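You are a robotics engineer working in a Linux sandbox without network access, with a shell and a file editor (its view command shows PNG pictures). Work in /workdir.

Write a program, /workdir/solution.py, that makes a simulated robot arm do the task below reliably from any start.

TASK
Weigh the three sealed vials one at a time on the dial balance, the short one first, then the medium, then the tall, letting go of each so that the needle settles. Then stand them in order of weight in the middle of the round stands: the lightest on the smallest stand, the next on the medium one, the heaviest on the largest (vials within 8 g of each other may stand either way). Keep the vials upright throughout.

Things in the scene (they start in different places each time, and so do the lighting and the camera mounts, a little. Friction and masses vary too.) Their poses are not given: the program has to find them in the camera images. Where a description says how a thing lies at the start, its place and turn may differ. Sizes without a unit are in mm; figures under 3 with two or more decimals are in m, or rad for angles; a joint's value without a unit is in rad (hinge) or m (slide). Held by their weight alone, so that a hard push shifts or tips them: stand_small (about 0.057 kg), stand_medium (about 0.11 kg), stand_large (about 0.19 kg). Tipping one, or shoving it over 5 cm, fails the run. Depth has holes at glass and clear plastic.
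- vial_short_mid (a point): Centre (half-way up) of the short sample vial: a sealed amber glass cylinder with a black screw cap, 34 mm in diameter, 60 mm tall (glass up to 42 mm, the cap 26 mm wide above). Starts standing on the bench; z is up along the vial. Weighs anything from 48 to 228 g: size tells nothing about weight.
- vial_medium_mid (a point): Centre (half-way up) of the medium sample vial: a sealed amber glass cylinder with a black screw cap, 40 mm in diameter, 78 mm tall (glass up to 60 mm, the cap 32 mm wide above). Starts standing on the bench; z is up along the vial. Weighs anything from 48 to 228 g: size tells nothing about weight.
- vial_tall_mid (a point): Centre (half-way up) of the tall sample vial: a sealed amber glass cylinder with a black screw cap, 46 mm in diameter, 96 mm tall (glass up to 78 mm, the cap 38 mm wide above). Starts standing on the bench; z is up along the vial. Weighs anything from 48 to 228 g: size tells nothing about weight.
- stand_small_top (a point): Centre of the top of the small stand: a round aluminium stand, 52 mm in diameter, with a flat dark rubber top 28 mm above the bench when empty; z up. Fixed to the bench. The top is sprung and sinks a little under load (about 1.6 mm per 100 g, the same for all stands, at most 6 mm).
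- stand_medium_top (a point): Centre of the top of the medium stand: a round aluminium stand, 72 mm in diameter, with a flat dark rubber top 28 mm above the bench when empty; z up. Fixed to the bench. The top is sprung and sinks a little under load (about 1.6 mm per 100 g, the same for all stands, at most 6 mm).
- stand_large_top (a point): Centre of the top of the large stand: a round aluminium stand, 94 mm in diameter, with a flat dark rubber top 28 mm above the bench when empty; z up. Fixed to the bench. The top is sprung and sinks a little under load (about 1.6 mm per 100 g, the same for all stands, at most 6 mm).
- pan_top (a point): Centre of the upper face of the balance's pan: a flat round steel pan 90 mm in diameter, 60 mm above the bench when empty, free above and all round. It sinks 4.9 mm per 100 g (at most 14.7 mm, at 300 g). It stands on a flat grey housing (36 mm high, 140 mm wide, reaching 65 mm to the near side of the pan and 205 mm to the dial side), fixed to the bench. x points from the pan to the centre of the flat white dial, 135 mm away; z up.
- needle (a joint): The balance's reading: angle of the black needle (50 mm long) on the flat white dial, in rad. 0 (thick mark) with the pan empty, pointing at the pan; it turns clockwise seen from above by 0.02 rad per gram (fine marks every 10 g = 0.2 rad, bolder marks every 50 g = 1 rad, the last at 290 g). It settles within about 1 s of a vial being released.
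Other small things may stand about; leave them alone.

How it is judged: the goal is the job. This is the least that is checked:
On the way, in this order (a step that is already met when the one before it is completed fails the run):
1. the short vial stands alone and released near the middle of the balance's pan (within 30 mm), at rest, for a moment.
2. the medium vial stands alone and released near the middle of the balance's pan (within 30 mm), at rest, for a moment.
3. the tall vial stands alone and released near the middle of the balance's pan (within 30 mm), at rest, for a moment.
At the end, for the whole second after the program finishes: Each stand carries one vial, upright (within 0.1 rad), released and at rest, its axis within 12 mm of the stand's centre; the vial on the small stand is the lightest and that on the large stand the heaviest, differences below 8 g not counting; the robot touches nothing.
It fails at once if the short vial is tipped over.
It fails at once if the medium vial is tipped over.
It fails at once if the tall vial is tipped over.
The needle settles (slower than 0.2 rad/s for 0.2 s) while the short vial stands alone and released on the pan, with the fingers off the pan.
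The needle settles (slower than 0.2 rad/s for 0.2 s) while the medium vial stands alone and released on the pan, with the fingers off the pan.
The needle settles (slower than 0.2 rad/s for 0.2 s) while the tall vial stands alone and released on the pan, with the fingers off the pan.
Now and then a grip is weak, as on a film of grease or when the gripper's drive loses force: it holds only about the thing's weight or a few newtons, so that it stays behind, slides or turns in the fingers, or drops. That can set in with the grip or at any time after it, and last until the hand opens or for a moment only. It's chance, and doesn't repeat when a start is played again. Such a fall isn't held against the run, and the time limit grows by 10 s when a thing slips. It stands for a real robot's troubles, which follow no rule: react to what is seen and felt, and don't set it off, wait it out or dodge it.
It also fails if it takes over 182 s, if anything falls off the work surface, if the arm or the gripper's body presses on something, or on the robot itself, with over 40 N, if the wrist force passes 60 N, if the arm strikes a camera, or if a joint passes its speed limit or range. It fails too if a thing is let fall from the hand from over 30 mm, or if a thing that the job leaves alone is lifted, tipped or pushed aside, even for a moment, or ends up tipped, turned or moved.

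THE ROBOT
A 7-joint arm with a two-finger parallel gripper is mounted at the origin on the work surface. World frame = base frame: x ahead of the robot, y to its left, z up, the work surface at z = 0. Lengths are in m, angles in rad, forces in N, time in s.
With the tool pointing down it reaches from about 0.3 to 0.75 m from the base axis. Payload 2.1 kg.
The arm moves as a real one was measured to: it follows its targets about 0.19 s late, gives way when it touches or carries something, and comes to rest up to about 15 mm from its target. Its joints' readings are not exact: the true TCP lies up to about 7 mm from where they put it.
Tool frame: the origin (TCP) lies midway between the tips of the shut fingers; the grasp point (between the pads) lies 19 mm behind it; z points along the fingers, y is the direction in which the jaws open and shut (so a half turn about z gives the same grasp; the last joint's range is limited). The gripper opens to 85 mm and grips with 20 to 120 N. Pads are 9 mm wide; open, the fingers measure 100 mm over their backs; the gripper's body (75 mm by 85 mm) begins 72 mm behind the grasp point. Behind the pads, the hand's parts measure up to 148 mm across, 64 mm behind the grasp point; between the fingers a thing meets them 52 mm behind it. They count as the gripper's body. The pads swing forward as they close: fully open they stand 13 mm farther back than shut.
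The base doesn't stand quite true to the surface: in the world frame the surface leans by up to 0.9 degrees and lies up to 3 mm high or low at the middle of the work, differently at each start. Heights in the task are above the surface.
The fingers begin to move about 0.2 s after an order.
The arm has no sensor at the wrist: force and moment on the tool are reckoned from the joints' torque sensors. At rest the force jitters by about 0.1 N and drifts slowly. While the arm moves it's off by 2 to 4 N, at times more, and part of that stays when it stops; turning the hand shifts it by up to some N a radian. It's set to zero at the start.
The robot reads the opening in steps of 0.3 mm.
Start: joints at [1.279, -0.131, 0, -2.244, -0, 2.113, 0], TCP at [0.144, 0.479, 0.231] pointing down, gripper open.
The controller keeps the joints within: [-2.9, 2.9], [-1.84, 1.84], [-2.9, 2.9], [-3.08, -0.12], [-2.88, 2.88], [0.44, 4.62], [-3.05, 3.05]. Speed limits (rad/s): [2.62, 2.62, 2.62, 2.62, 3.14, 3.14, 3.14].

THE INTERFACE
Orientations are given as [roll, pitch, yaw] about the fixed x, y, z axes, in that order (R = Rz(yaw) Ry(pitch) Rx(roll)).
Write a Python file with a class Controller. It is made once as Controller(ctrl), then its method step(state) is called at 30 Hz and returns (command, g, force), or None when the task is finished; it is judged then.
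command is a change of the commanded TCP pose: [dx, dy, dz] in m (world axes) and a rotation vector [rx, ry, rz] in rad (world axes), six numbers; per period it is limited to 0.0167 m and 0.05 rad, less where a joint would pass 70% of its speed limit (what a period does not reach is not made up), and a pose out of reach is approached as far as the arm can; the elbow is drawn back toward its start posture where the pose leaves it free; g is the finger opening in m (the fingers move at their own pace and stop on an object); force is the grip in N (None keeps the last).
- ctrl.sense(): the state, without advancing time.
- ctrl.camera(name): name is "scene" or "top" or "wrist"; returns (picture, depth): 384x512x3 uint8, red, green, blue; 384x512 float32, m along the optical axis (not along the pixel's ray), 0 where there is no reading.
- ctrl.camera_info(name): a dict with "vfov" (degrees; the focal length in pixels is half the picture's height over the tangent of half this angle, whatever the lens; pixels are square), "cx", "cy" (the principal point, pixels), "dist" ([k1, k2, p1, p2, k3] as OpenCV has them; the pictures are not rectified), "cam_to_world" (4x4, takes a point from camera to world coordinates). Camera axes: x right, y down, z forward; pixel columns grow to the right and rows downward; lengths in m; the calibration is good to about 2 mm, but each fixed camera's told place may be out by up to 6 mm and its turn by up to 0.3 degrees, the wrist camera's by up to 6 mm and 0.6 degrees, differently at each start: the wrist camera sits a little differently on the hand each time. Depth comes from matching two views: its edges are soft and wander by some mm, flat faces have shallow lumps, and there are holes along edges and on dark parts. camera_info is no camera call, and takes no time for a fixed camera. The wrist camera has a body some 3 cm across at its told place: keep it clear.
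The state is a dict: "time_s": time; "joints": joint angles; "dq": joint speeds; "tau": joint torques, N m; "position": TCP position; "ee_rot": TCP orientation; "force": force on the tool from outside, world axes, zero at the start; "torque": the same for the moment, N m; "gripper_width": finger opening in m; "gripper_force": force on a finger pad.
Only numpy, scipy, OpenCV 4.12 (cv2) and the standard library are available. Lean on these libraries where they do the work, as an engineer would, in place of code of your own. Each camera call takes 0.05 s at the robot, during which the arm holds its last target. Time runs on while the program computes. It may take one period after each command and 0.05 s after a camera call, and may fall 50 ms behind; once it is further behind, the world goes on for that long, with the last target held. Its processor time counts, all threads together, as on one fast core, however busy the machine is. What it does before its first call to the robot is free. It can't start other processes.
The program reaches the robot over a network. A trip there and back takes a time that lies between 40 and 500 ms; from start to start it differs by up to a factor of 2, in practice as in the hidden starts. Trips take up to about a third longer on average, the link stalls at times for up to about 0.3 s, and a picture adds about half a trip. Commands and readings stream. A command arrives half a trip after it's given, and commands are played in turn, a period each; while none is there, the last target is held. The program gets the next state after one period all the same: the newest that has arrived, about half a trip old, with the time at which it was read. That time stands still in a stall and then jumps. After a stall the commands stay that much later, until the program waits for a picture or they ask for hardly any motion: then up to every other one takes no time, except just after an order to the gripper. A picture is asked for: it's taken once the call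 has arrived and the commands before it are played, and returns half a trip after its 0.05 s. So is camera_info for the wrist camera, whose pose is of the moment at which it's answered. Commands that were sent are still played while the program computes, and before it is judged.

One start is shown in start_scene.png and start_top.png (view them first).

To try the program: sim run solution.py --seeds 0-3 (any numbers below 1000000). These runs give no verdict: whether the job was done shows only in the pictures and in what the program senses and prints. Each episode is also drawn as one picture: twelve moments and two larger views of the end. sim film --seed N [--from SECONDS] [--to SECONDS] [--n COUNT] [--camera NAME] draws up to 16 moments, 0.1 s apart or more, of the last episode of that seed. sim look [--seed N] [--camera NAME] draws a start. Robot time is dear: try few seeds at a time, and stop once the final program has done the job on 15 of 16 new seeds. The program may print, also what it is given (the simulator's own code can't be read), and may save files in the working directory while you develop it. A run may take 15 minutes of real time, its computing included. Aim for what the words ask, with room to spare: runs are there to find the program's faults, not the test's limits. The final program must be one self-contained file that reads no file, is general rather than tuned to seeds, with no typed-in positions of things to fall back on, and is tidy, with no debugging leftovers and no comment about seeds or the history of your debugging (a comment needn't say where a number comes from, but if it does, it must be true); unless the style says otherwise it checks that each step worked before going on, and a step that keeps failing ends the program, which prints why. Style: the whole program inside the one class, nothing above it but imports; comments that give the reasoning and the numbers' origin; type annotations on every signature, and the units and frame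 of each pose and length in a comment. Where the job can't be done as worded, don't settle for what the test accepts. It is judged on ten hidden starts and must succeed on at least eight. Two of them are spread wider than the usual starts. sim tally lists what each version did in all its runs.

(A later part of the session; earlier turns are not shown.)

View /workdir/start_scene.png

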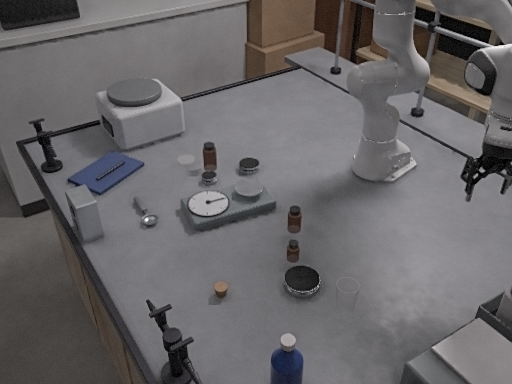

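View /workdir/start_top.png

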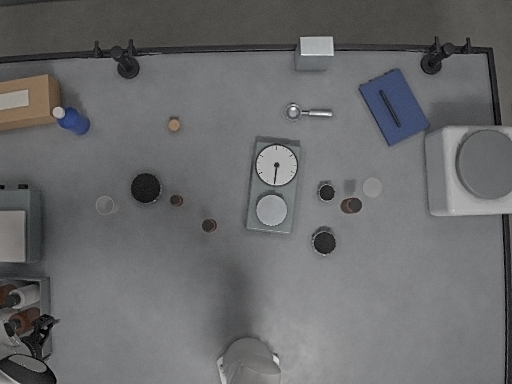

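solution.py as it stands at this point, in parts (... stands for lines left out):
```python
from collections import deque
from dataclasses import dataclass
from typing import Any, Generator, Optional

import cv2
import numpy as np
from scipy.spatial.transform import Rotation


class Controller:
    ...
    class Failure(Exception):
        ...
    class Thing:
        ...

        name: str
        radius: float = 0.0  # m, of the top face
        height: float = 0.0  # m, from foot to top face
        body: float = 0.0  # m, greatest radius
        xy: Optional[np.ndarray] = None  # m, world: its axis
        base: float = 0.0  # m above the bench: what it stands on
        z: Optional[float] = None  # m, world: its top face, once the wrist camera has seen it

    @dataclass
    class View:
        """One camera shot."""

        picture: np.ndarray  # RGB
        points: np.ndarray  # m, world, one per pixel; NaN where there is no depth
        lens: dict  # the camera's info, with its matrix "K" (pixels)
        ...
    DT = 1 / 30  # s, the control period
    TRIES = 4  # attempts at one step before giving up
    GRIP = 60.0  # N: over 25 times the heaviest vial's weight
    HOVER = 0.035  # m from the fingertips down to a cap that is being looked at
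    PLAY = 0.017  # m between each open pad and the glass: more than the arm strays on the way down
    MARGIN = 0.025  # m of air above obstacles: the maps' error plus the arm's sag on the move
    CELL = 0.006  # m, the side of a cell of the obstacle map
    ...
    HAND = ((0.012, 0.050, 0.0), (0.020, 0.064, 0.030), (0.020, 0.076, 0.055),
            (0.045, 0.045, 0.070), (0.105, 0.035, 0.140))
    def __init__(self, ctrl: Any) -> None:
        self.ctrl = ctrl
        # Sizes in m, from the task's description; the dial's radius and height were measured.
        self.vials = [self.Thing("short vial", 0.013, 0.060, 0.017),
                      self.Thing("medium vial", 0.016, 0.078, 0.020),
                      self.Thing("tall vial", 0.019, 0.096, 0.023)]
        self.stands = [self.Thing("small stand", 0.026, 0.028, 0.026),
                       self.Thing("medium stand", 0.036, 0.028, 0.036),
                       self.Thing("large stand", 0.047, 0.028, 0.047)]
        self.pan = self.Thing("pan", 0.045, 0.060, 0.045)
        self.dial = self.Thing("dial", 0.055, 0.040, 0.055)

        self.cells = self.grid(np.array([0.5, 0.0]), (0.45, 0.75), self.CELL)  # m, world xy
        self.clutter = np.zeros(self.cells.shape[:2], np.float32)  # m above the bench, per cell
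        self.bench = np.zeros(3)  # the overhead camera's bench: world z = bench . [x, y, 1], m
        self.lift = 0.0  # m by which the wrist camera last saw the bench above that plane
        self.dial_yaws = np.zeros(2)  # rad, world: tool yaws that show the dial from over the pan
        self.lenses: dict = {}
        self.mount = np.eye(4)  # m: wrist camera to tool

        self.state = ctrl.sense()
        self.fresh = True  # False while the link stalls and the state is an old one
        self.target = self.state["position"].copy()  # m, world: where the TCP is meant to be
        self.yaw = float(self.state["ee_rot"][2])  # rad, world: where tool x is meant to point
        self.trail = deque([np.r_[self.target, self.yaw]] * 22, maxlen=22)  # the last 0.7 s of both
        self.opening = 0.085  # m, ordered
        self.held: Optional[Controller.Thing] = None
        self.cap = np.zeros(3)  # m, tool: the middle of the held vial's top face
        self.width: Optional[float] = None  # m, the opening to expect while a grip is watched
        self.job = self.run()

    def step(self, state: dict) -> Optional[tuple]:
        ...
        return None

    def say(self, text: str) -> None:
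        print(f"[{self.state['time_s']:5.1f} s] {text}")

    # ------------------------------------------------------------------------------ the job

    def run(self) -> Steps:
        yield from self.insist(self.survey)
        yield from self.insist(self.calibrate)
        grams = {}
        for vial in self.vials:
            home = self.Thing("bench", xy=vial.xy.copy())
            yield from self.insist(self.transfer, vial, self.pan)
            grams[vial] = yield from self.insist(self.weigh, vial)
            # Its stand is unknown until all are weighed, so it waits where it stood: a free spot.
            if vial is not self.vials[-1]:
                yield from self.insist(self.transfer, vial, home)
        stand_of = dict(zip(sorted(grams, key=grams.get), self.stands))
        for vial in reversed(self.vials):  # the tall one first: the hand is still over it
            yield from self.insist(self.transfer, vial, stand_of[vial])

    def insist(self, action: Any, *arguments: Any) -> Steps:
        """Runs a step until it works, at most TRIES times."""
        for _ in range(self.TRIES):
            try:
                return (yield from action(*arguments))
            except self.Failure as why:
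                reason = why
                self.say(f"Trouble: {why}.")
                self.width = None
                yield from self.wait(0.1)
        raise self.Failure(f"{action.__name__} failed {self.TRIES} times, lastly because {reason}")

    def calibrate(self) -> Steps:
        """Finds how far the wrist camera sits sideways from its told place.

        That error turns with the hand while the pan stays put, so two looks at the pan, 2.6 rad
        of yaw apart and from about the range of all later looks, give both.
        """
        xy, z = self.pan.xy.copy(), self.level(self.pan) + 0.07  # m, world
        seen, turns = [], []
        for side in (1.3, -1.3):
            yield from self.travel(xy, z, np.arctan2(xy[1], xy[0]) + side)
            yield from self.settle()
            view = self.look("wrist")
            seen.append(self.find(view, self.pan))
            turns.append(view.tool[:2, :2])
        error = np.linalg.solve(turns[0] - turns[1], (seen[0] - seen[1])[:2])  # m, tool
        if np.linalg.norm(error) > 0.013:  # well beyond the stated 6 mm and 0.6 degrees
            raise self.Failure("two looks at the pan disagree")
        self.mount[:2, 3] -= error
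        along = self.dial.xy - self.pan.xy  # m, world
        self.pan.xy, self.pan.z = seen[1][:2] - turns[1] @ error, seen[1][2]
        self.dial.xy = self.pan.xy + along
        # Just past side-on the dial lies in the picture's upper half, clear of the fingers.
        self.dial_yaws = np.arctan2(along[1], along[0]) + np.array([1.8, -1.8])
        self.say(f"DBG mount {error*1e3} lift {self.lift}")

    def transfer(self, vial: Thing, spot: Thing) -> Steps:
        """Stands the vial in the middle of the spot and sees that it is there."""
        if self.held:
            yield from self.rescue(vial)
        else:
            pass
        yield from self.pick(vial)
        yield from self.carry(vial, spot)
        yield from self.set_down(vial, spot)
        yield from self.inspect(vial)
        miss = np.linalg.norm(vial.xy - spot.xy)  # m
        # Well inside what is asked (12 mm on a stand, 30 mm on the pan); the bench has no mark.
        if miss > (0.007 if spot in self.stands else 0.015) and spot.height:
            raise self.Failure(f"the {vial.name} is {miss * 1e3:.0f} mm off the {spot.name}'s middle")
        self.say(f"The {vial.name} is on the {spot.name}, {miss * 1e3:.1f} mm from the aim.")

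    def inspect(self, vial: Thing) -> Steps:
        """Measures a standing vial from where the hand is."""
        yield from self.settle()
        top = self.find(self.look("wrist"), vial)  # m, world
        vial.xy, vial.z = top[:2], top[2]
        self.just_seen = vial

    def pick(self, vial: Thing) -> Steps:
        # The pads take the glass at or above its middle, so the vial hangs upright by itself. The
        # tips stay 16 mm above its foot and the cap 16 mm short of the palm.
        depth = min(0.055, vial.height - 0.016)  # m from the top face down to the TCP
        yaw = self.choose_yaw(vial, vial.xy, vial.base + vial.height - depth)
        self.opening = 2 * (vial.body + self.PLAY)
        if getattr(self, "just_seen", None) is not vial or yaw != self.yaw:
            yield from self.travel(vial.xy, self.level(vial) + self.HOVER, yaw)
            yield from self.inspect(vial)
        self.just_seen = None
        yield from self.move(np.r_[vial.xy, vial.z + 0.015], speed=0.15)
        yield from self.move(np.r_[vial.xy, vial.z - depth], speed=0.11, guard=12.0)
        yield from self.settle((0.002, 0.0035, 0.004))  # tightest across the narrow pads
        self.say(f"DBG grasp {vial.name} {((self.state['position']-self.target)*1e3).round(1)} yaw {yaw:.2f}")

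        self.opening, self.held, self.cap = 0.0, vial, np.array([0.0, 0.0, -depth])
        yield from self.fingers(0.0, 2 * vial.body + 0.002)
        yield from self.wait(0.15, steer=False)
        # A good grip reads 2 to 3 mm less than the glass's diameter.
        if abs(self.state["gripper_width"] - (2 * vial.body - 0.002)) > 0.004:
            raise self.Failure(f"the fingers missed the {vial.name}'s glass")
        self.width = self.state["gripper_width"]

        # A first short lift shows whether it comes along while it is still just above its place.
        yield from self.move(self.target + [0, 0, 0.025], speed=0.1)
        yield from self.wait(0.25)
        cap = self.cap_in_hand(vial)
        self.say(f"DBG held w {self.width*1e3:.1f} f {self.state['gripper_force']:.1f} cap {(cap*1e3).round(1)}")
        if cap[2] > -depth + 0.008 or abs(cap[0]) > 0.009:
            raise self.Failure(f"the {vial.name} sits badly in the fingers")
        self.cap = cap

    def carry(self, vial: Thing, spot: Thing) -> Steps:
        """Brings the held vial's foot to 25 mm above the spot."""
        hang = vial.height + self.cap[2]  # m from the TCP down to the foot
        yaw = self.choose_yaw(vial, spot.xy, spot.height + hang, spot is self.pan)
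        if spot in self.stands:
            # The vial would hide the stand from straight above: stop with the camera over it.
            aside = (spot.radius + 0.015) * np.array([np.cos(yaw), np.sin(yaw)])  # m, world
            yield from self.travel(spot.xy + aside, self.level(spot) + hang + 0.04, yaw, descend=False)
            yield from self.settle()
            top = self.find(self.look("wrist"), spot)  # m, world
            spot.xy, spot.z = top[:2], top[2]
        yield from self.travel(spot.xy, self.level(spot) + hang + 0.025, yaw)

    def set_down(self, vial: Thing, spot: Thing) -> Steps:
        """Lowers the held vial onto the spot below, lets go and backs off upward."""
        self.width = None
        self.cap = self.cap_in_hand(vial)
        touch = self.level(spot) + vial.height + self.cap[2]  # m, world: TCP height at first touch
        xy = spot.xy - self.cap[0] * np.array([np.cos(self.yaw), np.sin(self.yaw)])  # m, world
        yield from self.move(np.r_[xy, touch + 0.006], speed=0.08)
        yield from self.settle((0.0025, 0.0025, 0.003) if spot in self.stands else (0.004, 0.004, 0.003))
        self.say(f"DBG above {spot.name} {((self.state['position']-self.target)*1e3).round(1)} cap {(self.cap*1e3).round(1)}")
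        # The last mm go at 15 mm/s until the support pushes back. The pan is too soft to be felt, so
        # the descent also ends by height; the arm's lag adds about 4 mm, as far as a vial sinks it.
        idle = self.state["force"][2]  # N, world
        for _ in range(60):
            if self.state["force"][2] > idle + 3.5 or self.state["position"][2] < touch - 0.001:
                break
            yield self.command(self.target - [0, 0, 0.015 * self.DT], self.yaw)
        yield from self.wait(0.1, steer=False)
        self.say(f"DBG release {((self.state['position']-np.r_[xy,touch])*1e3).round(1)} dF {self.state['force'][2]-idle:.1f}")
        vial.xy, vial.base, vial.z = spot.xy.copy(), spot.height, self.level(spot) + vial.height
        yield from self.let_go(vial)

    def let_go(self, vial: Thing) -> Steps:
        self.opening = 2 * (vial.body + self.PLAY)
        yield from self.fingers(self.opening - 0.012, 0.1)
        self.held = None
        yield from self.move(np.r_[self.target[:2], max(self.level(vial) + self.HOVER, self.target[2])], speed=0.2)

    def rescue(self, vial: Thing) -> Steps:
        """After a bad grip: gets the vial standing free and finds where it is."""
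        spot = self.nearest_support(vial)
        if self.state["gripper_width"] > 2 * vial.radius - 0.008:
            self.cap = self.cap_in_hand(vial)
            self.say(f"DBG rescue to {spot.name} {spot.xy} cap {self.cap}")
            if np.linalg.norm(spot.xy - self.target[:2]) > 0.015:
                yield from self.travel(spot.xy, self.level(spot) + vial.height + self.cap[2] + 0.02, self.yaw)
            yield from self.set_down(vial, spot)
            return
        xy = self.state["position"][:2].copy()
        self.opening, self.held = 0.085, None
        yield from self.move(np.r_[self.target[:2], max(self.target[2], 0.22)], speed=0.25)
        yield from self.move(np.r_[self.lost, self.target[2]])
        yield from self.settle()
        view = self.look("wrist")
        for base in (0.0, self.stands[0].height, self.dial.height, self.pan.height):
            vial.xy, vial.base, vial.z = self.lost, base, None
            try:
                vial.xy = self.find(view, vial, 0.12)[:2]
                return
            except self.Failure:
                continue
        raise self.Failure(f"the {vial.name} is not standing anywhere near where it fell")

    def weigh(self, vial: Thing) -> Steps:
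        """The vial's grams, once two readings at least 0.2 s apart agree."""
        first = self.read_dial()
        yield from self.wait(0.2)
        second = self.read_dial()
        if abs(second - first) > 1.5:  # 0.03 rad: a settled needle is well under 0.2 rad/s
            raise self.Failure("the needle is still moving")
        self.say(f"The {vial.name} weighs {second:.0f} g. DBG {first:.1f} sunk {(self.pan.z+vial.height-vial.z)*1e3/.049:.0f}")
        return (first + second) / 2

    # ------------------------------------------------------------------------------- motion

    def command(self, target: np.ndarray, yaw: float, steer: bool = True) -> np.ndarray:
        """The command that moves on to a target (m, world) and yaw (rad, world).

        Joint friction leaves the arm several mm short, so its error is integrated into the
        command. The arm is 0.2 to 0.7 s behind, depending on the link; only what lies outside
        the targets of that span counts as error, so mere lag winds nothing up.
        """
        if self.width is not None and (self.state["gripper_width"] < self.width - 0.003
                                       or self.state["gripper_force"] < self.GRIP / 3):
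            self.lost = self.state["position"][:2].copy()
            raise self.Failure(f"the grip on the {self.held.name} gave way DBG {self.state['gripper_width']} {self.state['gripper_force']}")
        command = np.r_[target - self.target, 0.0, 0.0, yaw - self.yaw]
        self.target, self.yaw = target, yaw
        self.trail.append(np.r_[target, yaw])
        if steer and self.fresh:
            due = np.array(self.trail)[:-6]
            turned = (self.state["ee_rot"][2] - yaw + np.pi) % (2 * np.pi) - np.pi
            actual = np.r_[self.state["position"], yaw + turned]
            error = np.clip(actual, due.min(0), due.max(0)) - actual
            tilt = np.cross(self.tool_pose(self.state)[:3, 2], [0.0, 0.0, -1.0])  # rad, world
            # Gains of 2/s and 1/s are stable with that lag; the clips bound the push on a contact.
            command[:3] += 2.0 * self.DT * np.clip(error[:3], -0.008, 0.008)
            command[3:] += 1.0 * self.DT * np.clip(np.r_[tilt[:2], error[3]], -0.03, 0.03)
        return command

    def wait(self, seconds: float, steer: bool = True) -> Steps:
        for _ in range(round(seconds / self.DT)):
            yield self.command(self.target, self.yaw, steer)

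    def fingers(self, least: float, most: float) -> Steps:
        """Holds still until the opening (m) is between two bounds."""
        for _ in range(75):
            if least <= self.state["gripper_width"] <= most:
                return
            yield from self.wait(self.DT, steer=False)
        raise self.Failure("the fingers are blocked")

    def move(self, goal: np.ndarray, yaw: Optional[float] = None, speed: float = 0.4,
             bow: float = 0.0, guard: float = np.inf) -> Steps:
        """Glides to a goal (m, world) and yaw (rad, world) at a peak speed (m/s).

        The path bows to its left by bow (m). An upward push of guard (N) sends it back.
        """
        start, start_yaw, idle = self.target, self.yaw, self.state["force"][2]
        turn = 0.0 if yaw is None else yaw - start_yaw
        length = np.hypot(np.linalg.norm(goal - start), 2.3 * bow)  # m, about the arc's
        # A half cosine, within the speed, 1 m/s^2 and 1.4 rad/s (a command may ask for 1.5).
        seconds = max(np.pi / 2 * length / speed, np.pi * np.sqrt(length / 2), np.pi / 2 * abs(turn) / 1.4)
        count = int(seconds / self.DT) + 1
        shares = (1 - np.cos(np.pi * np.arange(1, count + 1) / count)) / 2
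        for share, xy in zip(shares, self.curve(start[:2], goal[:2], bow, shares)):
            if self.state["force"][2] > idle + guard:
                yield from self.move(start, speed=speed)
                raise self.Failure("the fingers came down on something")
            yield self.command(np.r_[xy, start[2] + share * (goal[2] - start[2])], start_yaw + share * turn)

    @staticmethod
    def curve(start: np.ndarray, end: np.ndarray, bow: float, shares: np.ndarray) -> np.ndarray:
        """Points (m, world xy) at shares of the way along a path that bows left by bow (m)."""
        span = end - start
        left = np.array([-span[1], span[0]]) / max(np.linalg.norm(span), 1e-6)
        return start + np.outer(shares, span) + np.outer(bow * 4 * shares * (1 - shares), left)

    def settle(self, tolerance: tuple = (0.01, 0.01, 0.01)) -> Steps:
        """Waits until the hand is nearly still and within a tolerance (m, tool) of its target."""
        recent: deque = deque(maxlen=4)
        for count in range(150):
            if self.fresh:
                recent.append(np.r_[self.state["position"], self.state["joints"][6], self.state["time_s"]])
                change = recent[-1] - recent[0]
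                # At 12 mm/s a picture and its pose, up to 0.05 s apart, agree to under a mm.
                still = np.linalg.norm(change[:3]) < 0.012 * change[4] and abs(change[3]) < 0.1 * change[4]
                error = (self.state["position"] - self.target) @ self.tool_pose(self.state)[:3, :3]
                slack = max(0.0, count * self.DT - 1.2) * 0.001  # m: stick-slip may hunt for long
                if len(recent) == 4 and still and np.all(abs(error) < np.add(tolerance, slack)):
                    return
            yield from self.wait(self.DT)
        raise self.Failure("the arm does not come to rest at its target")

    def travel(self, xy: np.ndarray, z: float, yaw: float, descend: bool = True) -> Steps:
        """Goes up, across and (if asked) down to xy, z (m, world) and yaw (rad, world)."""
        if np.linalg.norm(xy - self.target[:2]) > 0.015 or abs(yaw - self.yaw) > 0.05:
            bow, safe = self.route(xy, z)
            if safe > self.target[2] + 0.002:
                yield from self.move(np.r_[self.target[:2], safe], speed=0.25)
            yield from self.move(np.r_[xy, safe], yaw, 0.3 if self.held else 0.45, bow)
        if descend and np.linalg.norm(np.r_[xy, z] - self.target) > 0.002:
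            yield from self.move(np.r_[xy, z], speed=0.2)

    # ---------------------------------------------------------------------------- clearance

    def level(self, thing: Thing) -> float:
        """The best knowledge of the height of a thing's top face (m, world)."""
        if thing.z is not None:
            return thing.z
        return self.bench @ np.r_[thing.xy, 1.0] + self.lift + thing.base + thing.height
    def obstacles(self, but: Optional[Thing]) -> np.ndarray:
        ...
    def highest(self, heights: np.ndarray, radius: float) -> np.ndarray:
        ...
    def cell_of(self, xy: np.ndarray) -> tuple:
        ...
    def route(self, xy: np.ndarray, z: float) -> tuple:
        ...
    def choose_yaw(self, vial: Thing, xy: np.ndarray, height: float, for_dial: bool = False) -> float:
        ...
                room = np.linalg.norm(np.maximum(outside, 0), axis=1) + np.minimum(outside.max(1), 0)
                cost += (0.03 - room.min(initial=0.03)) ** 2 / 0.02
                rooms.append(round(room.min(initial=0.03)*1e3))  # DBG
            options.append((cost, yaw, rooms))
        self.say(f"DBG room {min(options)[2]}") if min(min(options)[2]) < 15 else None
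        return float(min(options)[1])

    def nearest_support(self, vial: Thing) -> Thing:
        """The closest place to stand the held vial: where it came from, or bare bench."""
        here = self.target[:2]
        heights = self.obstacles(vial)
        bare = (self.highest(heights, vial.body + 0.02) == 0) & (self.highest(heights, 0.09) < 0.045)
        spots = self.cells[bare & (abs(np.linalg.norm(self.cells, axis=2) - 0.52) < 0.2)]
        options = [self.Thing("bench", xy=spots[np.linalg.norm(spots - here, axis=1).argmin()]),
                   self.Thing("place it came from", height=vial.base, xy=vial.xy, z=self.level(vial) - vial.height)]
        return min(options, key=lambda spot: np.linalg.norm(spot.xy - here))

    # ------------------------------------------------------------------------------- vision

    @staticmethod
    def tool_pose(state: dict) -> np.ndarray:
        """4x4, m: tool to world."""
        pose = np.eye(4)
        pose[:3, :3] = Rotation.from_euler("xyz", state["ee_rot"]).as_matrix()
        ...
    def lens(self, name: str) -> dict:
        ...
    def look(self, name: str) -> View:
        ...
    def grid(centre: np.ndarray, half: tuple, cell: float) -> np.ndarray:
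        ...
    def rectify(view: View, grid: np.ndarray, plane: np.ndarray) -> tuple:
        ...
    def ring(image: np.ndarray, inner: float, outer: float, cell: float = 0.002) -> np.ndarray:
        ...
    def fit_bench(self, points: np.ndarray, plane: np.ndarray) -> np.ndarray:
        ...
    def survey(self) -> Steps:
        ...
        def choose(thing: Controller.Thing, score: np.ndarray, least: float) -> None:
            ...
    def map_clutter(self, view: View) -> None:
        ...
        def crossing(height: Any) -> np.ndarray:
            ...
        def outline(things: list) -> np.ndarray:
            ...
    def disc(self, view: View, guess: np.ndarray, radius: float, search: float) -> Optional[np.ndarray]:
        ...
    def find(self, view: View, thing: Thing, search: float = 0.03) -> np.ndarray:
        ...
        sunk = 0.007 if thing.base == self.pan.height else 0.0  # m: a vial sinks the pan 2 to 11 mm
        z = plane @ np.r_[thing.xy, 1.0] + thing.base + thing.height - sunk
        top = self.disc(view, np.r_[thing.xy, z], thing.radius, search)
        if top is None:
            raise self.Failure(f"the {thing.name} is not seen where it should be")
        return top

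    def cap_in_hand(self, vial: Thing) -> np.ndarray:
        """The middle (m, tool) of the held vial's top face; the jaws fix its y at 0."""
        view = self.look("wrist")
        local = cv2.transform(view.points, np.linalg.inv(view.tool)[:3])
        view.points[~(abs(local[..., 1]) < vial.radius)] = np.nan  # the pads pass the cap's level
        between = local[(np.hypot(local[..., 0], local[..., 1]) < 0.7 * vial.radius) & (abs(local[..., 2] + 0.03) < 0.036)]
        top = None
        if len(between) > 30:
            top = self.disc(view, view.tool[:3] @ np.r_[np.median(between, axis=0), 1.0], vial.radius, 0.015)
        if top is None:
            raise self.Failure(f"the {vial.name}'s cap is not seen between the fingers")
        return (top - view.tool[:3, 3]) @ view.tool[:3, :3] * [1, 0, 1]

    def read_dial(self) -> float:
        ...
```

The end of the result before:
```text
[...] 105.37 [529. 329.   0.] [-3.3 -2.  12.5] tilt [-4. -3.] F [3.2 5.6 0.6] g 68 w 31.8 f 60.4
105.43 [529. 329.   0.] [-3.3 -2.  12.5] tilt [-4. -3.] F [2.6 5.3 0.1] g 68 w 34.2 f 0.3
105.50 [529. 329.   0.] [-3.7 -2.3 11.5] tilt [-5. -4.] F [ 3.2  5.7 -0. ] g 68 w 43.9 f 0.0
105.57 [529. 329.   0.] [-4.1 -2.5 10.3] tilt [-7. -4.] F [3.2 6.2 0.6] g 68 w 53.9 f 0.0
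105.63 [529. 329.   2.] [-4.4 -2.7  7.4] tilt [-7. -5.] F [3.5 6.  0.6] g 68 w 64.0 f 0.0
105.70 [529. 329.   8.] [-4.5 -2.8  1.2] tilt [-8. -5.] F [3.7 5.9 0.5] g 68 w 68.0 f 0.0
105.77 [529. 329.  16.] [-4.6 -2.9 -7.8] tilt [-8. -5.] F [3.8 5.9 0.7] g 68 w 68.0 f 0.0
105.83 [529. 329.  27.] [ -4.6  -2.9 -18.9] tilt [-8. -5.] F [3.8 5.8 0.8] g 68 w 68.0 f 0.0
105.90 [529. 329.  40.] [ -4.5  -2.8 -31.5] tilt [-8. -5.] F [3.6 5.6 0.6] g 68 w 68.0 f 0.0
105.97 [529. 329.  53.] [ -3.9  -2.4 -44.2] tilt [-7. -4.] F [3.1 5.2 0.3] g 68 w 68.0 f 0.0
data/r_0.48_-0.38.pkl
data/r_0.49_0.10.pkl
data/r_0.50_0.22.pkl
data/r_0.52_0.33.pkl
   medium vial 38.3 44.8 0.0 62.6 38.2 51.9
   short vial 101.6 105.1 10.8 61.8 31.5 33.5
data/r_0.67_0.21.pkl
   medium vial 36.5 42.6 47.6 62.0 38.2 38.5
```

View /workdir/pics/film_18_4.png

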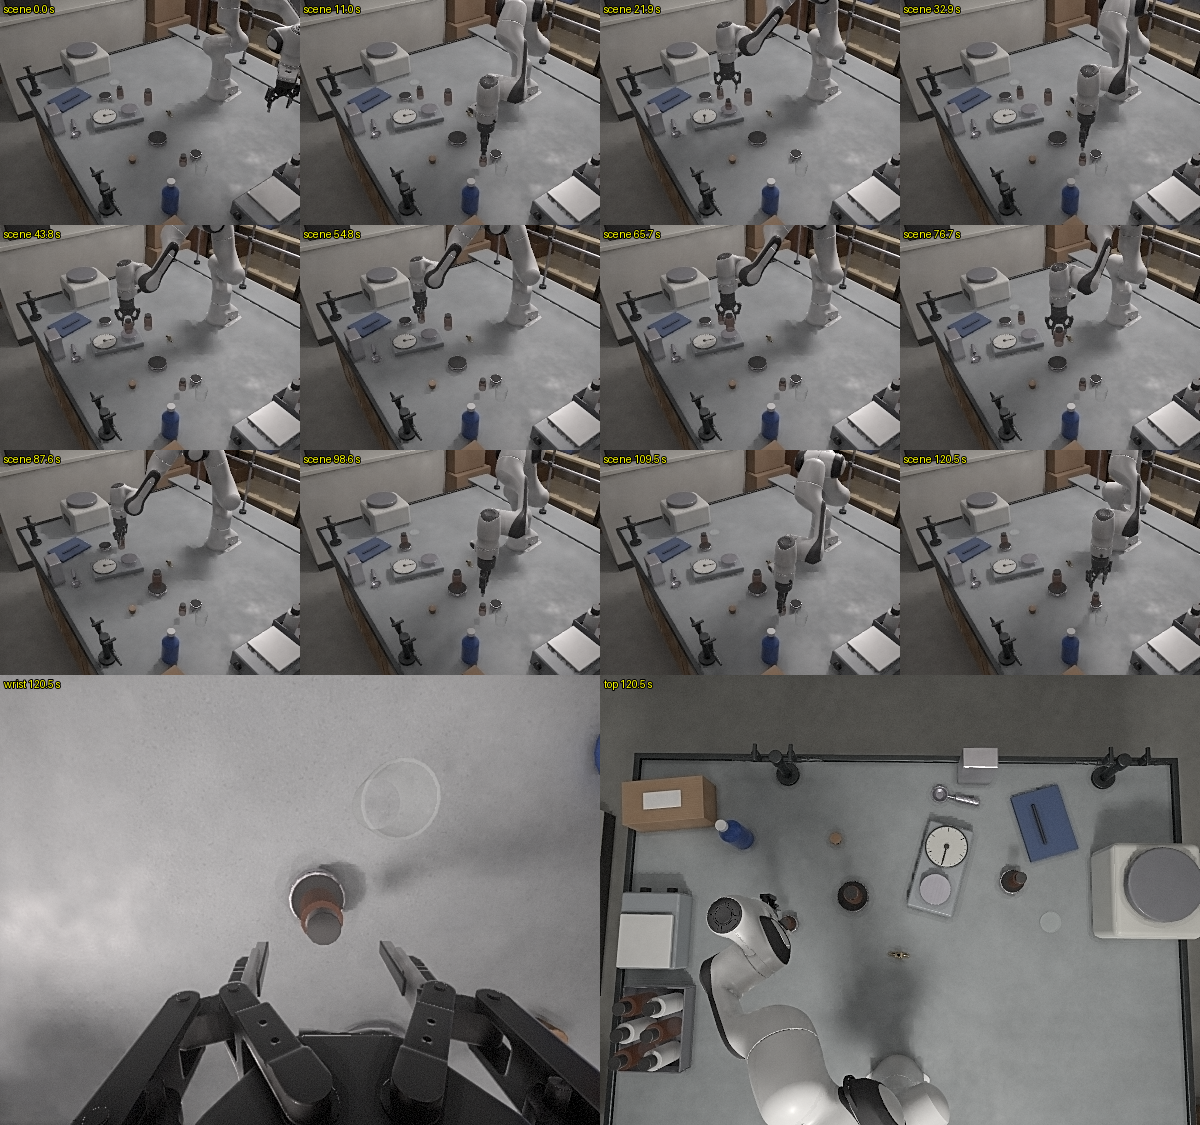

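```bash
cd /workdir; cp solution.py v2.py; python3 - <<'E'
s=open('solution.py').read()
def between(a,b,new):
    global s
    i=s.index(a);j=s.index(b,i);s=s[:i]+new+s[j:]
def rep(a,b):
    global s
    assert s.count(a)==1,a
    s=s.replace(a,b)
rep("from typing import Any, Generator, Optional","from typing import Any, Callable, Generator, Optional")
rep('''        self.job = self.run()
''','''        self.below: Optional[Controller.Thing] = None  # the vial just measured under the hand
        self.stop = self.target[:2]  # m, world: where the hand was when a step last failed
        self.job = self.run()
''')
between("    def run(self)","    # ------------------------------------------------------------------------------- motion",'''    def run(self) -> Steps:
        yield from self.insist(self.survey)
        yield from self.insist(self.calibrate)
        grams = {}
        for vial in self.vials:
            yield from self.insist(self.approach, vial)
            home = self.Thing("bench", xy=vial.xy)
            yield from self.insist(self.transfer, vial, self.pan)
            grams[vial] = yield from self.insist(self.weigh, vial)
            # Its stand is unknown until all are weighed, so it waits where it stood: a free spot.
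            if vial is not self.vials[-1]:
                yield from self.insist(self.transfer, vial, home)
        stand_of = dict(zip(sorted(grams, key=grams.get), self.stands))
        for vial in reversed(self.vials):  # the tall one first: the hand is still over it
            yield from self.insist(self.transfer, vial, stand_of[vial])

    def insist(self, action: Callable[..., Steps], *arguments: Thing) -> Steps:
        """Runs a step until it works, at most TRIES times."""
        for _ in range(self.TRIES):
            try:
                return (yield from action(*arguments))
            except self.Failure as why:
                reason = why
                self.say(f"Trouble: {why}.")
                self.width, self.stop = None, self.state["position"][:2]
                yield from self.wait(0.1)
        raise self.Failure(f"{action.__name__} failed {self.TRIES} times, the last time because {reason}")

    def calibrate(self) -> Steps:
        """Finds how far the wrist camera sits sideways from its told place.

        That error turns with the hand while the pan stays put, so two looks at the pan, 2.6 rad
        of yaw apart and from about the range of all later looks, give both.
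        """
        xy, z = self.pan.xy, self.level(self.pan) + 0.07  # m, world
        seen, turns = [], []
        for side in (1.3, -1.3):
            yield from self.travel(xy, z, np.arctan2(xy[1], xy[0]) + side)
            yield from self.settle()
            view = self.look("wrist")
            seen.append(self.find(view, self.pan))
            turns.append(view.tool[:2, :2])
        error = np.linalg.solve(turns[0] - turns[1], (seen[0] - seen[1])[:2])  # m, tool
        if np.linalg.norm(error) > 0.015:  # well beyond the stated 6 mm and 0.6 degrees
            raise self.Failure("two looks at the pan disagree")
        self.mount[:2, 3] -= error
        self.pan.z = seen[1][2]
        # What the overhead camera is out by at the pan, it is about out by everywhere.
        shift = seen[1][:2] - turns[1] @ error - xy  # m, world
        self.cells = self.cells + shift
        for thing in self.vials + self.stands + [self.pan, self.dial]:
            thing.xy = thing.xy + shift
        # Just past side-on the dial lies in the picture's upper half, clear of the fingers.
        along = self.dial.xy - self.pan.xy  # m, world
        self.dial_yaws = np.arctan2(along[1], along[0]) + np.array([1.8, -1.8])
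        self.say(f"DBG mount {error*1e3} lift {self.lift} shift {shift*1e3}")

    def transfer(self, vial: Thing, spot: Thing) -> Steps:
        """Stands the vial in the middle of the spot and sees that it is there."""
        if self.held:  # left from an attempt that failed
            yield from self.rescue(vial, spot)
        if self.below is not vial:
            yield from self.approach(vial)
        yield from self.pick(vial)
        yield from self.carry(vial, spot)
        yield from self.set_down(vial, spot)
        yield from self.inspect(vial)
        miss = np.linalg.norm(vial.xy - spot.xy)  # m
        # About half of what is allowed: 12 mm on a stand and 30 mm on the pan.
        if miss > (0.007 if spot in self.stands else 0.015):
            raise self.Failure(f"the {vial.name} is {miss * 1e3:.0f} mm off its place on the {spot.name}")
        self.say(f"The {vial.name} is on the {spot.name}, {miss * 1e3:.1f} mm from the aim.")

    def approach(self, vial: Thing) -> Steps:
        """Brings the open hand over a vial, turned to fit between its neighbours, and measures it."""
        if vial.lost:
            yield from self.search(vial)
        self.opening = 2 * (vial.body + self.PLAY)
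        yaw = self.choose_yaw(vial, vial.xy, vial.base + vial.height - self.depth(vial))
        yield from self.travel(vial.xy, self.level(vial) + self.HOVER, yaw)
        yield from self.inspect(vial)

    def inspect(self, vial: Thing) -> Steps:
        """Measures the standing vial under the hand."""
        yield from self.settle()
        vial.lost = True  # and stays so if it is not found
        top = self.find(self.look("wrist"), vial)  # m, world
        vial.xy, vial.z, vial.lost = top[:2], top[2], False
        self.below = vial

    @staticmethod
    def depth(vial: Thing) -> float:
        """How far (m) below its top face the TCP goes to grip a vial.

        The pads take the glass about or above its middle, so that it hangs upright. The tips stay
        at least 16 mm above its foot, and the cap at least 16 mm short of the palm.
        """
        return min(0.055, vial.height - 0.016)

    def pick(self, vial: Thing) -> Steps:
        """Grips the vial under the hand and sees that it comes along."""
        yield from self.move(np.r_[vial.xy, vial.z + 0.015], speed=0.15)
        yield from self.move(np.r_[vial.xy, vial.z - self.depth(vial)], speed=0.11, guard=10.0)
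        yield from self.settle((0.002, 0.0035, 0.004))  # tightest across the narrow pads
        self.say(f"DBG grasp {vial.name} {((self.state['position']-self.target)*1e3).round(1)} yaw {self.yaw:.2f}")
        self.opening, self.held = 0.0, vial
        self.cap = np.array([0.0, 0.0, self.state["position"][2] - vial.z])
        yield from self.until(lambda: self.state["gripper_width"] < 2 * vial.body + 0.002, "the fingers do not close")
        yield from self.wait(0.15, steer=False)
        # A good grip reads 2 to 3 mm less than the glass's diameter.
        if abs(self.state["gripper_width"] - (2 * vial.body - 0.002)) > 0.004:
            raise self.Failure(f"the fingers missed the {vial.name}'s glass")
        self.width = self.state["gripper_width"]

        # A short lift first: a vial that slides now is still between the fingers when it lands.
        clear = self.state["position"][2] + 0.016  # m, world: more than the pan rises with it
        yield from self.move(np.r_[vial.xy, clear + 0.012], speed=0.1)
        yield from self.until(lambda: self.state["position"][2] > clear, "the arm does not rise", steer=True)
        cap = self.cap_in_hand(self.look("wrist"), vial)
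        self.say(f"DBG held w {self.width*1e3:.1f} f {self.state['gripper_force']:.1f} cap {None if cap is None else (cap*1e3).round(1)} {self.cap[2]*1e3:.1f}")
        if cap is None or cap[2] > self.cap[2] + 0.007 or abs(cap[0]) > 0.009:
            raise self.Failure(f"the {vial.name} sits badly in the fingers")
        self.cap = cap

    def carry(self, vial: Thing, spot: Thing) -> Steps:
        """Brings the held vial over the spot."""
        hang = vial.height + self.cap[2]  # m from the TCP down to the foot
        yaw = self.choose_yaw(vial, spot.xy, spot.height + hang, spot is self.pan)
        if spot in self.stands:
            # The vial would hide the stand from straight above: stop with the camera over it.
            aside = (spot.radius + 0.015) * np.array([np.cos(yaw), np.sin(yaw)])  # m, world
            yield from self.cross(spot.xy + aside, self.level(spot) + hang + 0.04, yaw)
            yield from self.settle()
            view = self.look("wrist")
            top = self.find(view, spot)  # m, world
            spot.xy, spot.z = top[:2], top[2]
            cap = self.cap_in_hand(view, vial)
            if cap is None or np.linalg.norm(cap - self.cap) > 0.007:
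                raise self.Failure(f"the {vial.name} has moved in the fingers")
        yield from self.cross(spot.xy, self.level(spot) + hang + self.MARGIN, yaw)

    def set_down(self, vial: Thing, spot: Thing) -> Steps:
        """Lowers the held vial onto the spot below, lets go and backs off upward."""
        self.width = None  # even if the grip weakens now, straight down is the best way on
        yield from self.settle((0.015, 0.015, 0.015), 0.04)
        view = self.look("wrist")
        self.gauge_bench(view, spot.xy)
        cap = self.cap_in_hand(view, vial)
        if cap is None and not self.holds(vial):
            raise self.Failure(f"the {vial.name} has left the fingers")
        # TCP heights (m, world) at which the foot touches; if the cap is not seen, a range to feel through.
        top = self.level(spot) + vial.height
        first, last = (top, top - self.depth(vial)) if cap is None else (top + cap[2],) * 2
        offset = (self.cap if cap is None else cap)[0]  # m, tool x
        xy = spot.xy - offset * np.array([np.cos(self.yaw), np.sin(self.yaw)])  # m, world
        yield from self.move(np.r_[xy, first + 0.006], speed=0.12, guard=8.0)
        yield from self.settle((0.0025, 0.0025, 0.003) if spot in self.stands else (0.004, 0.004, 0.003))
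        self.say(f"DBG above {spot.name} {((self.state['position']-self.target)*1e3).round(1)} cap {None if cap is None else (cap*1e3).round(1)}")
        # The last mm go at 15 mm/s until the support pushes back. The sprung ones are too soft to be
        # felt well, so the descent also ends by height, and the arm's lag adds a few mm for them to sink.
        idle = self.state["force"][2]  # N, world
        while self.state["force"][2] < idle + 3.5 and self.state["position"][2] > last - 0.001:
            if self.target[2] < last - 0.025:
                raise self.Failure("the arm does not come down")
            yield self.command(self.target - [0, 0, 0.015 * self.DT], self.yaw)
        yield from self.wait(0.1, steer=False)
        self.say(f"DBG release {((self.state['position']-np.r_[xy,last])*1e3).round(1)} dF {self.state['force'][2]-idle:.1f}")
        vial.xy, vial.base, vial.z = spot.xy, spot.height, top
        yield from self.let_go(vial, top + self.HOVER)

    def let_go(self, vial: Thing, z: float) -> Steps:
        """Opens the hand and rises straight to z (m, world)."""
        self.opening = 2 * (vial.body + self.PLAY)
        yield from self.until(lambda: self.state["gripper_width"] > self.opening - 0.012, "the fingers do not open")
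        self.held = None
        yield from self.move(np.r_[self.target[:2], z], speed=0.2)

    def holds(self, vial: Thing) -> bool:
        """Whether the fingers are kept apart by the vial, if only by its cap."""
        return self.state["gripper_width"] > 2 * vial.radius - 0.006

    def rescue(self, vial: Thing, goal: Thing) -> Steps:
        """After a bad grip: stands the vial on the nearest safe place, to be gripped afresh."""
        cap = self.cap_in_hand(self.look("wrist"), vial)
        yield from self.wait(0.1)
        if not self.holds(vial):
            vial.xy, vial.lost = self.stop, True
            yield from self.let_go(vial, self.target[2] + self.HOVER)
            return
        self.cap = np.zeros(3) if cap is None else cap  # unseen, it may hang by the very tips
        hang = vial.height + self.cap[2]  # m from the TCP down to the foot
        spot = self.nearest_support(vial, goal)
        self.say(f"DBG rescue to {spot.name} {spot.xy} from {self.target} cap {cap}")
        if np.linalg.norm(spot.xy - self.target[:2]) > 0.015:
            self.width = self.state["gripper_width"]
            yaw = self.choose_yaw(vial, spot.xy, spot.height + hang)
            yield from self.cross(spot.xy, self.level(spot) + hang + self.MARGIN, yaw)
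        yield from self.set_down(vial, spot)

    def search(self, vial: Thing) -> Steps:
        """Looks from high up for a vial that stands somewhere near its last known place."""
        z = max(self.target[2], 0.20)  # m, world: above a vial on any of the supports
        yield from self.move(np.r_[self.target[:2], z], speed=0.25)
        yield from self.cross(vial.xy, z, self.yaw)
        yield from self.settle()
        view = self.look("wrist")
        for other in self.vials:
            if other is not vial:
                view.points[np.linalg.norm(view.points[..., :2] - other.xy, axis=2) < other.body + 0.008] = np.nan
        for base in (0.0, self.stands[0].height, self.dial.height, self.pan.height):
            vial.base = base
            try:
                top = self.find(view, vial, 0.12)  # m, world
            except self.Failure:
                continue
            vial.xy, vial.z, vial.lost = top[:2], top[2], False
            return
        raise self.Failure(f"the {vial.name} is not standing near where it was; it may have fallen over")

    def weigh(self, vial: Thing) -> Steps:
        """The grams of the vial on the pan, once two readings at least 0.2 s apart agree."""
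        first = self.read_dial(self.look("wrist"))
        yield from self.wait(0.2)
        second = self.read_dial(self.look("wrist"))
        if abs(second - first) > 1.5:  # 0.03 rad: a settled needle is well under 0.2 rad/s
            raise self.Failure("the needle is still moving")
        self.say(f"The {vial.name} weighs {second:.0f} g.")
        self.say(f"DBG {first:.1f} {second:.1f} sunk {(self.pan.z+vial.height-vial.z)*1e3/.049:.0f}")
        return second

''')
rep('''once the wrist camera has seen it
''','''once the wrist camera has seen it
        lost: bool = False  # True if it has to be looked for around xy
''')
between("        if self.width is not None and","        command = np.r_[target",'''        if self.width is not None and self.state["gripper_width"] < self.width - 0.004:
            raise self.Failure(f"the {self.held.name} has slid out of its grip")
        command = np.r_[target''')
rep("command = np.r_[target        command = np.r_[target","command = np.r_[target")
between("    def fingers(","    def move(",'''    def until(self, done: Callable[[], bool], complaint: str, steer: bool = False) -> Steps:
        """Holds the target until something is so, for 2.5 s at most."""
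        for _ in range(75):
            if done():
                return
            yield from self.wait(self.DT, steer)
        raise self.Failure(complaint)

''')
rep('''        start, start_yaw, idle = self.target, self.yaw, self.state["force"][2]
''','''        start, start_yaw, idle = self.target, self.yaw, self.state["force"][2]
        self.below = None
''')
rep('''    def settle(self, tolerance: tuple = (0.01, 0.01, 0.01)) -> Steps:
        """Waits until the hand is nearly still and within a tolerance (m, tool) of its target."""''','''    def settle(self, tolerance: tuple = (0.01, 0.01, 0.01), speed: float = 0.012) -> Steps:
        """Waits until the hand is within a tolerance (m, tool) of its target and below a speed (m/s).

        At 12 mm/s a picture and its pose, which may be 0.05 s apart, agree to under a mm.
        """''')
rep('''                # At 12 mm/s a picture and its pose, up to 0.05 s apart, agree to under a mm.
''','')
rep("< 0.012 * change[4] and abs(change[3]) < 0.1 * change[4]","< speed * change[4] and abs(change[3]) < 8 * speed * change[4]")
between("    def travel(","    # ---------------------------------------------------------------------------- clearance",'''    def cross(self, xy: np.ndarray, z: float, yaw: float) -> Steps:
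        """Goes up and across to xy (m, world) and yaw (rad, world), no lower than z (m, world)."""
        bow, safe = self.route(xy, z)
        if safe > self.target[2] + 0.002:
            yield from self.move(np.r_[self.target[:2], safe], speed=0.25)
        yield from self.move(np.r_[xy, safe], yaw, 0.3 if self.held else 0.45, bow)

    def travel(self, xy: np.ndarray, z: float, yaw: float) -> Steps:
        """Goes up, across and down to xy and z (m, world) and yaw (rad, world)."""
        yield from self.cross(xy, z, yaw)
        yield from self.move(np.r_[xy, z], speed=0.2)

''')
between("    def nearest_support(","    # ------------------------------------------------------------------------------- vision",'''    def nearest_support(self, vial: Thing, goal: Thing) -> Thing:
        """The closest place to stand the held vial: where it came from, its goal or bare bench."""
        here = self.target[:2]  # m, world
        heights = self.obstacles(vial)
        # Bare for the open fingers, nothing tall near the knuckles, and well within reach.
        bare = (self.highest(heights, 0.045) == 0) & (self.highest(heights, 0.09) < 0.045)
        spots = self.cells[bare & (abs(np.linalg.norm(self.cells, axis=2) - 0.52) < 0.2) & (self.cells[..., 0] > 0.25)]
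        origin = self.Thing("place it came from", height=vial.base, xy=vial.xy, z=vial.z - vial.height)
        # The two known places are the safer ones, so bare bench has to be 40 mm closer.
        options = [(np.linalg.norm(spot.xy - here), spot) for spot in (origin, goal)]
        if len(spots):
            gaps = np.linalg.norm(spots - here, axis=1)
            options.append((gaps.min() + 0.04, self.Thing("bench", xy=spots[gaps.argmin()])))
        return min(options, key=lambda option: option[0])[1]

''')
between("    def find(","    def cap_in_hand",'''    def gauge_bench(self, view: View, xy: np.ndarray) -> float:
        """Measures the bench's height (m, world) at xy (m, world) in a wrist view."""
        plane = self.fit_bench(view.points[::6, ::6].reshape(-1, 3), self.bench + [0, 0, self.lift])
        self.lift = (plane - self.bench) @ np.r_[xy, 1.0]
        return plane @ np.r_[xy, 1.0]

    def find(self, view: View, thing: Thing, search: float = 0.03) -> np.ndarray:
        """The middle (m, world) of a thing's top in a wrist view, within search (m) of its place."""
        sunk = 0.007 if thing.base == self.pan.height else 0.0  # m: a vial sinks the pan 2 to 11 mm
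        z = self.gauge_bench(view, thing.xy) + thing.base + thing.height - sunk
        top = self.disc(view, np.r_[thing.xy, z], thing.radius, search)
        if top is None:
            raise self.Failure(f"the {thing.name} is not seen where it should be")
        return top

''')
s=s[:s.index("    def cap_in_hand")]+'''    def cap_in_hand(self, view: View, vial: Thing) -> Optional[np.ndarray]:
        """The middle (m, tool) of the held vial's top face, if it is seen; the jaws fix its y at 0."""
        local = cv2.transform(view.points, np.linalg.inv(view.tool)[:3])  # m, tool
        between = local[(np.hypot(local[..., 0], local[..., 1]) < 0.7 * vial.radius)
                        & (local[..., 2] > -0.066) & (local[..., 2] < 0.006)]
        if len(between) < 30:
            return None
        # The pads pass through the cap's level, so all that lies beside the cap is blanked.
        points = np.where(abs(local[..., 1:2]) < vial.radius, view.points, np.nan)
        guess = view.tool[:3] @ np.r_[np.median(between, axis=0), 1.0]  # m, world
        top = self.disc(replace(view, points=points), guess, vial.radius, 0.015)
        return None if top is None else (top - view.tool[:3, 3]) @ view.tool[:3, :3] * [1, 0, 1]

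    def read_dial(self, view: View) -> float:
        """The grams that the needle shows: its clockwise turn from pointing at the pan."""
        grid = self.grid(self.dial.xy, (0.08, 0.08), 0.001)
        z = self.pan.z - self.pan.height + self.dial.height + 0.003  # m, world: the needle's level
        grey = self.rectify(view, grid, np.array([0, 0, z]))[0].mean(2)
        contrast = self.ring(grey, 0.012, 0.040, 0.001) - self.ring(grey, 0, 0.007, 0.001)
        contrast[np.linalg.norm(grid - self.dial.xy, axis=2) > 0.025] = 0
        hub = grid.reshape(-1, 2)[contrast.argmax()]  # m, world: a black disc on white
        # From 11 to 43 mm out, between the hub and the marks, only the needle is dark.
        face = abs(np.linalg.norm(grid - hub, axis=2) - 0.027) < 0.016
        dark = np.maximum(0.75 - grey[face] / np.median(grey[face]), 0)
        if np.count_nonzero(dark) < 30:
            raise self.Failure("no needle shows on the dial")
        variances, axes = np.linalg.eigh(np.cov(grid[face].T, aweights=dark))
        if variances[0] > 0.003 ** 2:  # m^2 across the line
            raise self.Failure("more than the needle is dark on the dial")
        needle = axes[:, 1] * np.sign(dark @ (grid[face] - hub) @ axes[:, 1])
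        zero = self.pan.xy - hub
        grams = (np.arctan2(zero[1], zero[0]) - np.arctan2(needle[1], needle[0])) % (2 * np.pi) / 0.02
        if not 35 < grams < 245:
            raise self.Failure(f"the dial shows {grams:.0f} g, but a vial has 48 to 228 g")
        return float(grams)
'''
rep("from dataclasses import dataclass","from dataclasses import dataclass, replace")
rep('''        command = np.r_[target''','''        if self.width is not None and self.state["gripper_force"] < 0.7 * self.GRIP:
            raise self.Failure(f"the grip on the {self.held.name} has lost force")
        command = np.r_[target''')
open('solution.py','w').write(s)
E
grep -n "self.width" solution.py
cat > offd.py <<'E'
import pickle,glob,cv2,numpy as np,sys
from solution import Controller
class C:
    def __init__(s,d):s.d=d
    def sense(s):return s.d['log'][0]
    def camera_info(s,n):return s.d['cams'][n]
def mk(c,p):
    L=c.lens(p['name']);return c.View(p['jpg'],cv2.transform(L['rays']*p['depth'][...,None],p['pose'][:3]),L,p['pose'],p['tool'])
if __name__=='__main__':
  for fn in sys.argv[1:]:
    d=pickle.load(open(fn,'rb'));c=Controller(C(d));P=d['pics'];c.look=lambda n:mk(c,P[0]);list(c.survey())
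    i=[k for k,p in enumerate(P) if p['name']=='wrist' and p['t']>3][1]
    t=c.find(mk(c,P[i]),c.pan);c.dial.xy+=t[:2]-c.pan.xy;c.pan.xy=t[:2];c.pan.z=t[2];o=[]
    for p in P[1:]:
        if np.linalg.norm(p['tool'][:2,3]-c.pan.xy)<.02:
            try:o.append('%.1f'%c.read_dial(mk(c,p)))
            except c.Failure as e:o.append(str(e)[9:20])
    print(fn,o)
E
python3 offd.py data/r_*
```

```text
91:        self.width: Optional[float] = None  # m, the opening to expect while a grip is watched
136:                self.width, self.stop = None, self.state["position"][:2]
224:        self.width = self.state["gripper_width"]
231:        self.say(f"DBG held w {self.width*1e3:.1f} f {self.state['gripper_force']:.1f} cap {None if cap is None else (cap*1e3).round(1)} {self.cap[2]*1e3:.1f}")
255:        self.width = None  # even if the grip weakens now, straight down is the best way on
306:            self.width = self.state["gripper_width"]
351:        if self.width is not None and self.state["gripper_width"] < self.width - 0.004:
353:        if self.width is not None and self.state["gripper_force"] < 0.7 * self.GRIP:
data/r_0.48_-0.38.pkl ['shows 0 g, ', ' the needle', ' the needle', '142.8', '142.8', '142.7', '40.2', 'shows 314 g', '130.0', '130.0', '130.7', ' the needle', 'shows 3 g, ', '58.9', '58.9', '58.9', 'shows 20 g,']
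data/r_0.49_0.10.pkl [' the needle', 'shows 1 g, ', 'shows 1 g, ', '87.7', '86.5', '88.1', 'shows 27 g,', 'shows 2 g, ', '195.0', '195.0', '195.2', '64.0', 'shows 1 g, ', '163.7', '163.7', '164.4', '165.2', '164.8', ' the needle']
data/r_0.50_0.22.pkl ['shows 3 g, ', ' the needle', 'shows 1 g, ', '207.1', '207.7', '207.9', ' the needle', ' the needle', 'shows 0 g, ', '215.3', '215.5', '215.6', 'shows 8 g, ', 'shows 0 g, ', '111.3', '111.5', '111.8', 'shows 11 g,']
data/r_0.52_0.33.pkl ['shows 314 g', ' the needle', ' the needle', '85.5', '85.2', '85.9', 'shows 26 g,', 'shows 3 g, ', '170.7', '170.6', '170.6', '52.0', 'shows 4 g, ', '185.0', '184.9', '185.1', '56.8']
data/r_0.67_0.21.pkl ['shows 3 g, ', ' the needle', 'shows 3 g, ', '202.7', '203.0', '203.7', ' the needle', 'shows 3 g, ', '126.6', '126.6', '126.7', ' the needle', 'shows 1 g, ', '207.4', '207.8', '207.8', '69.4']
```

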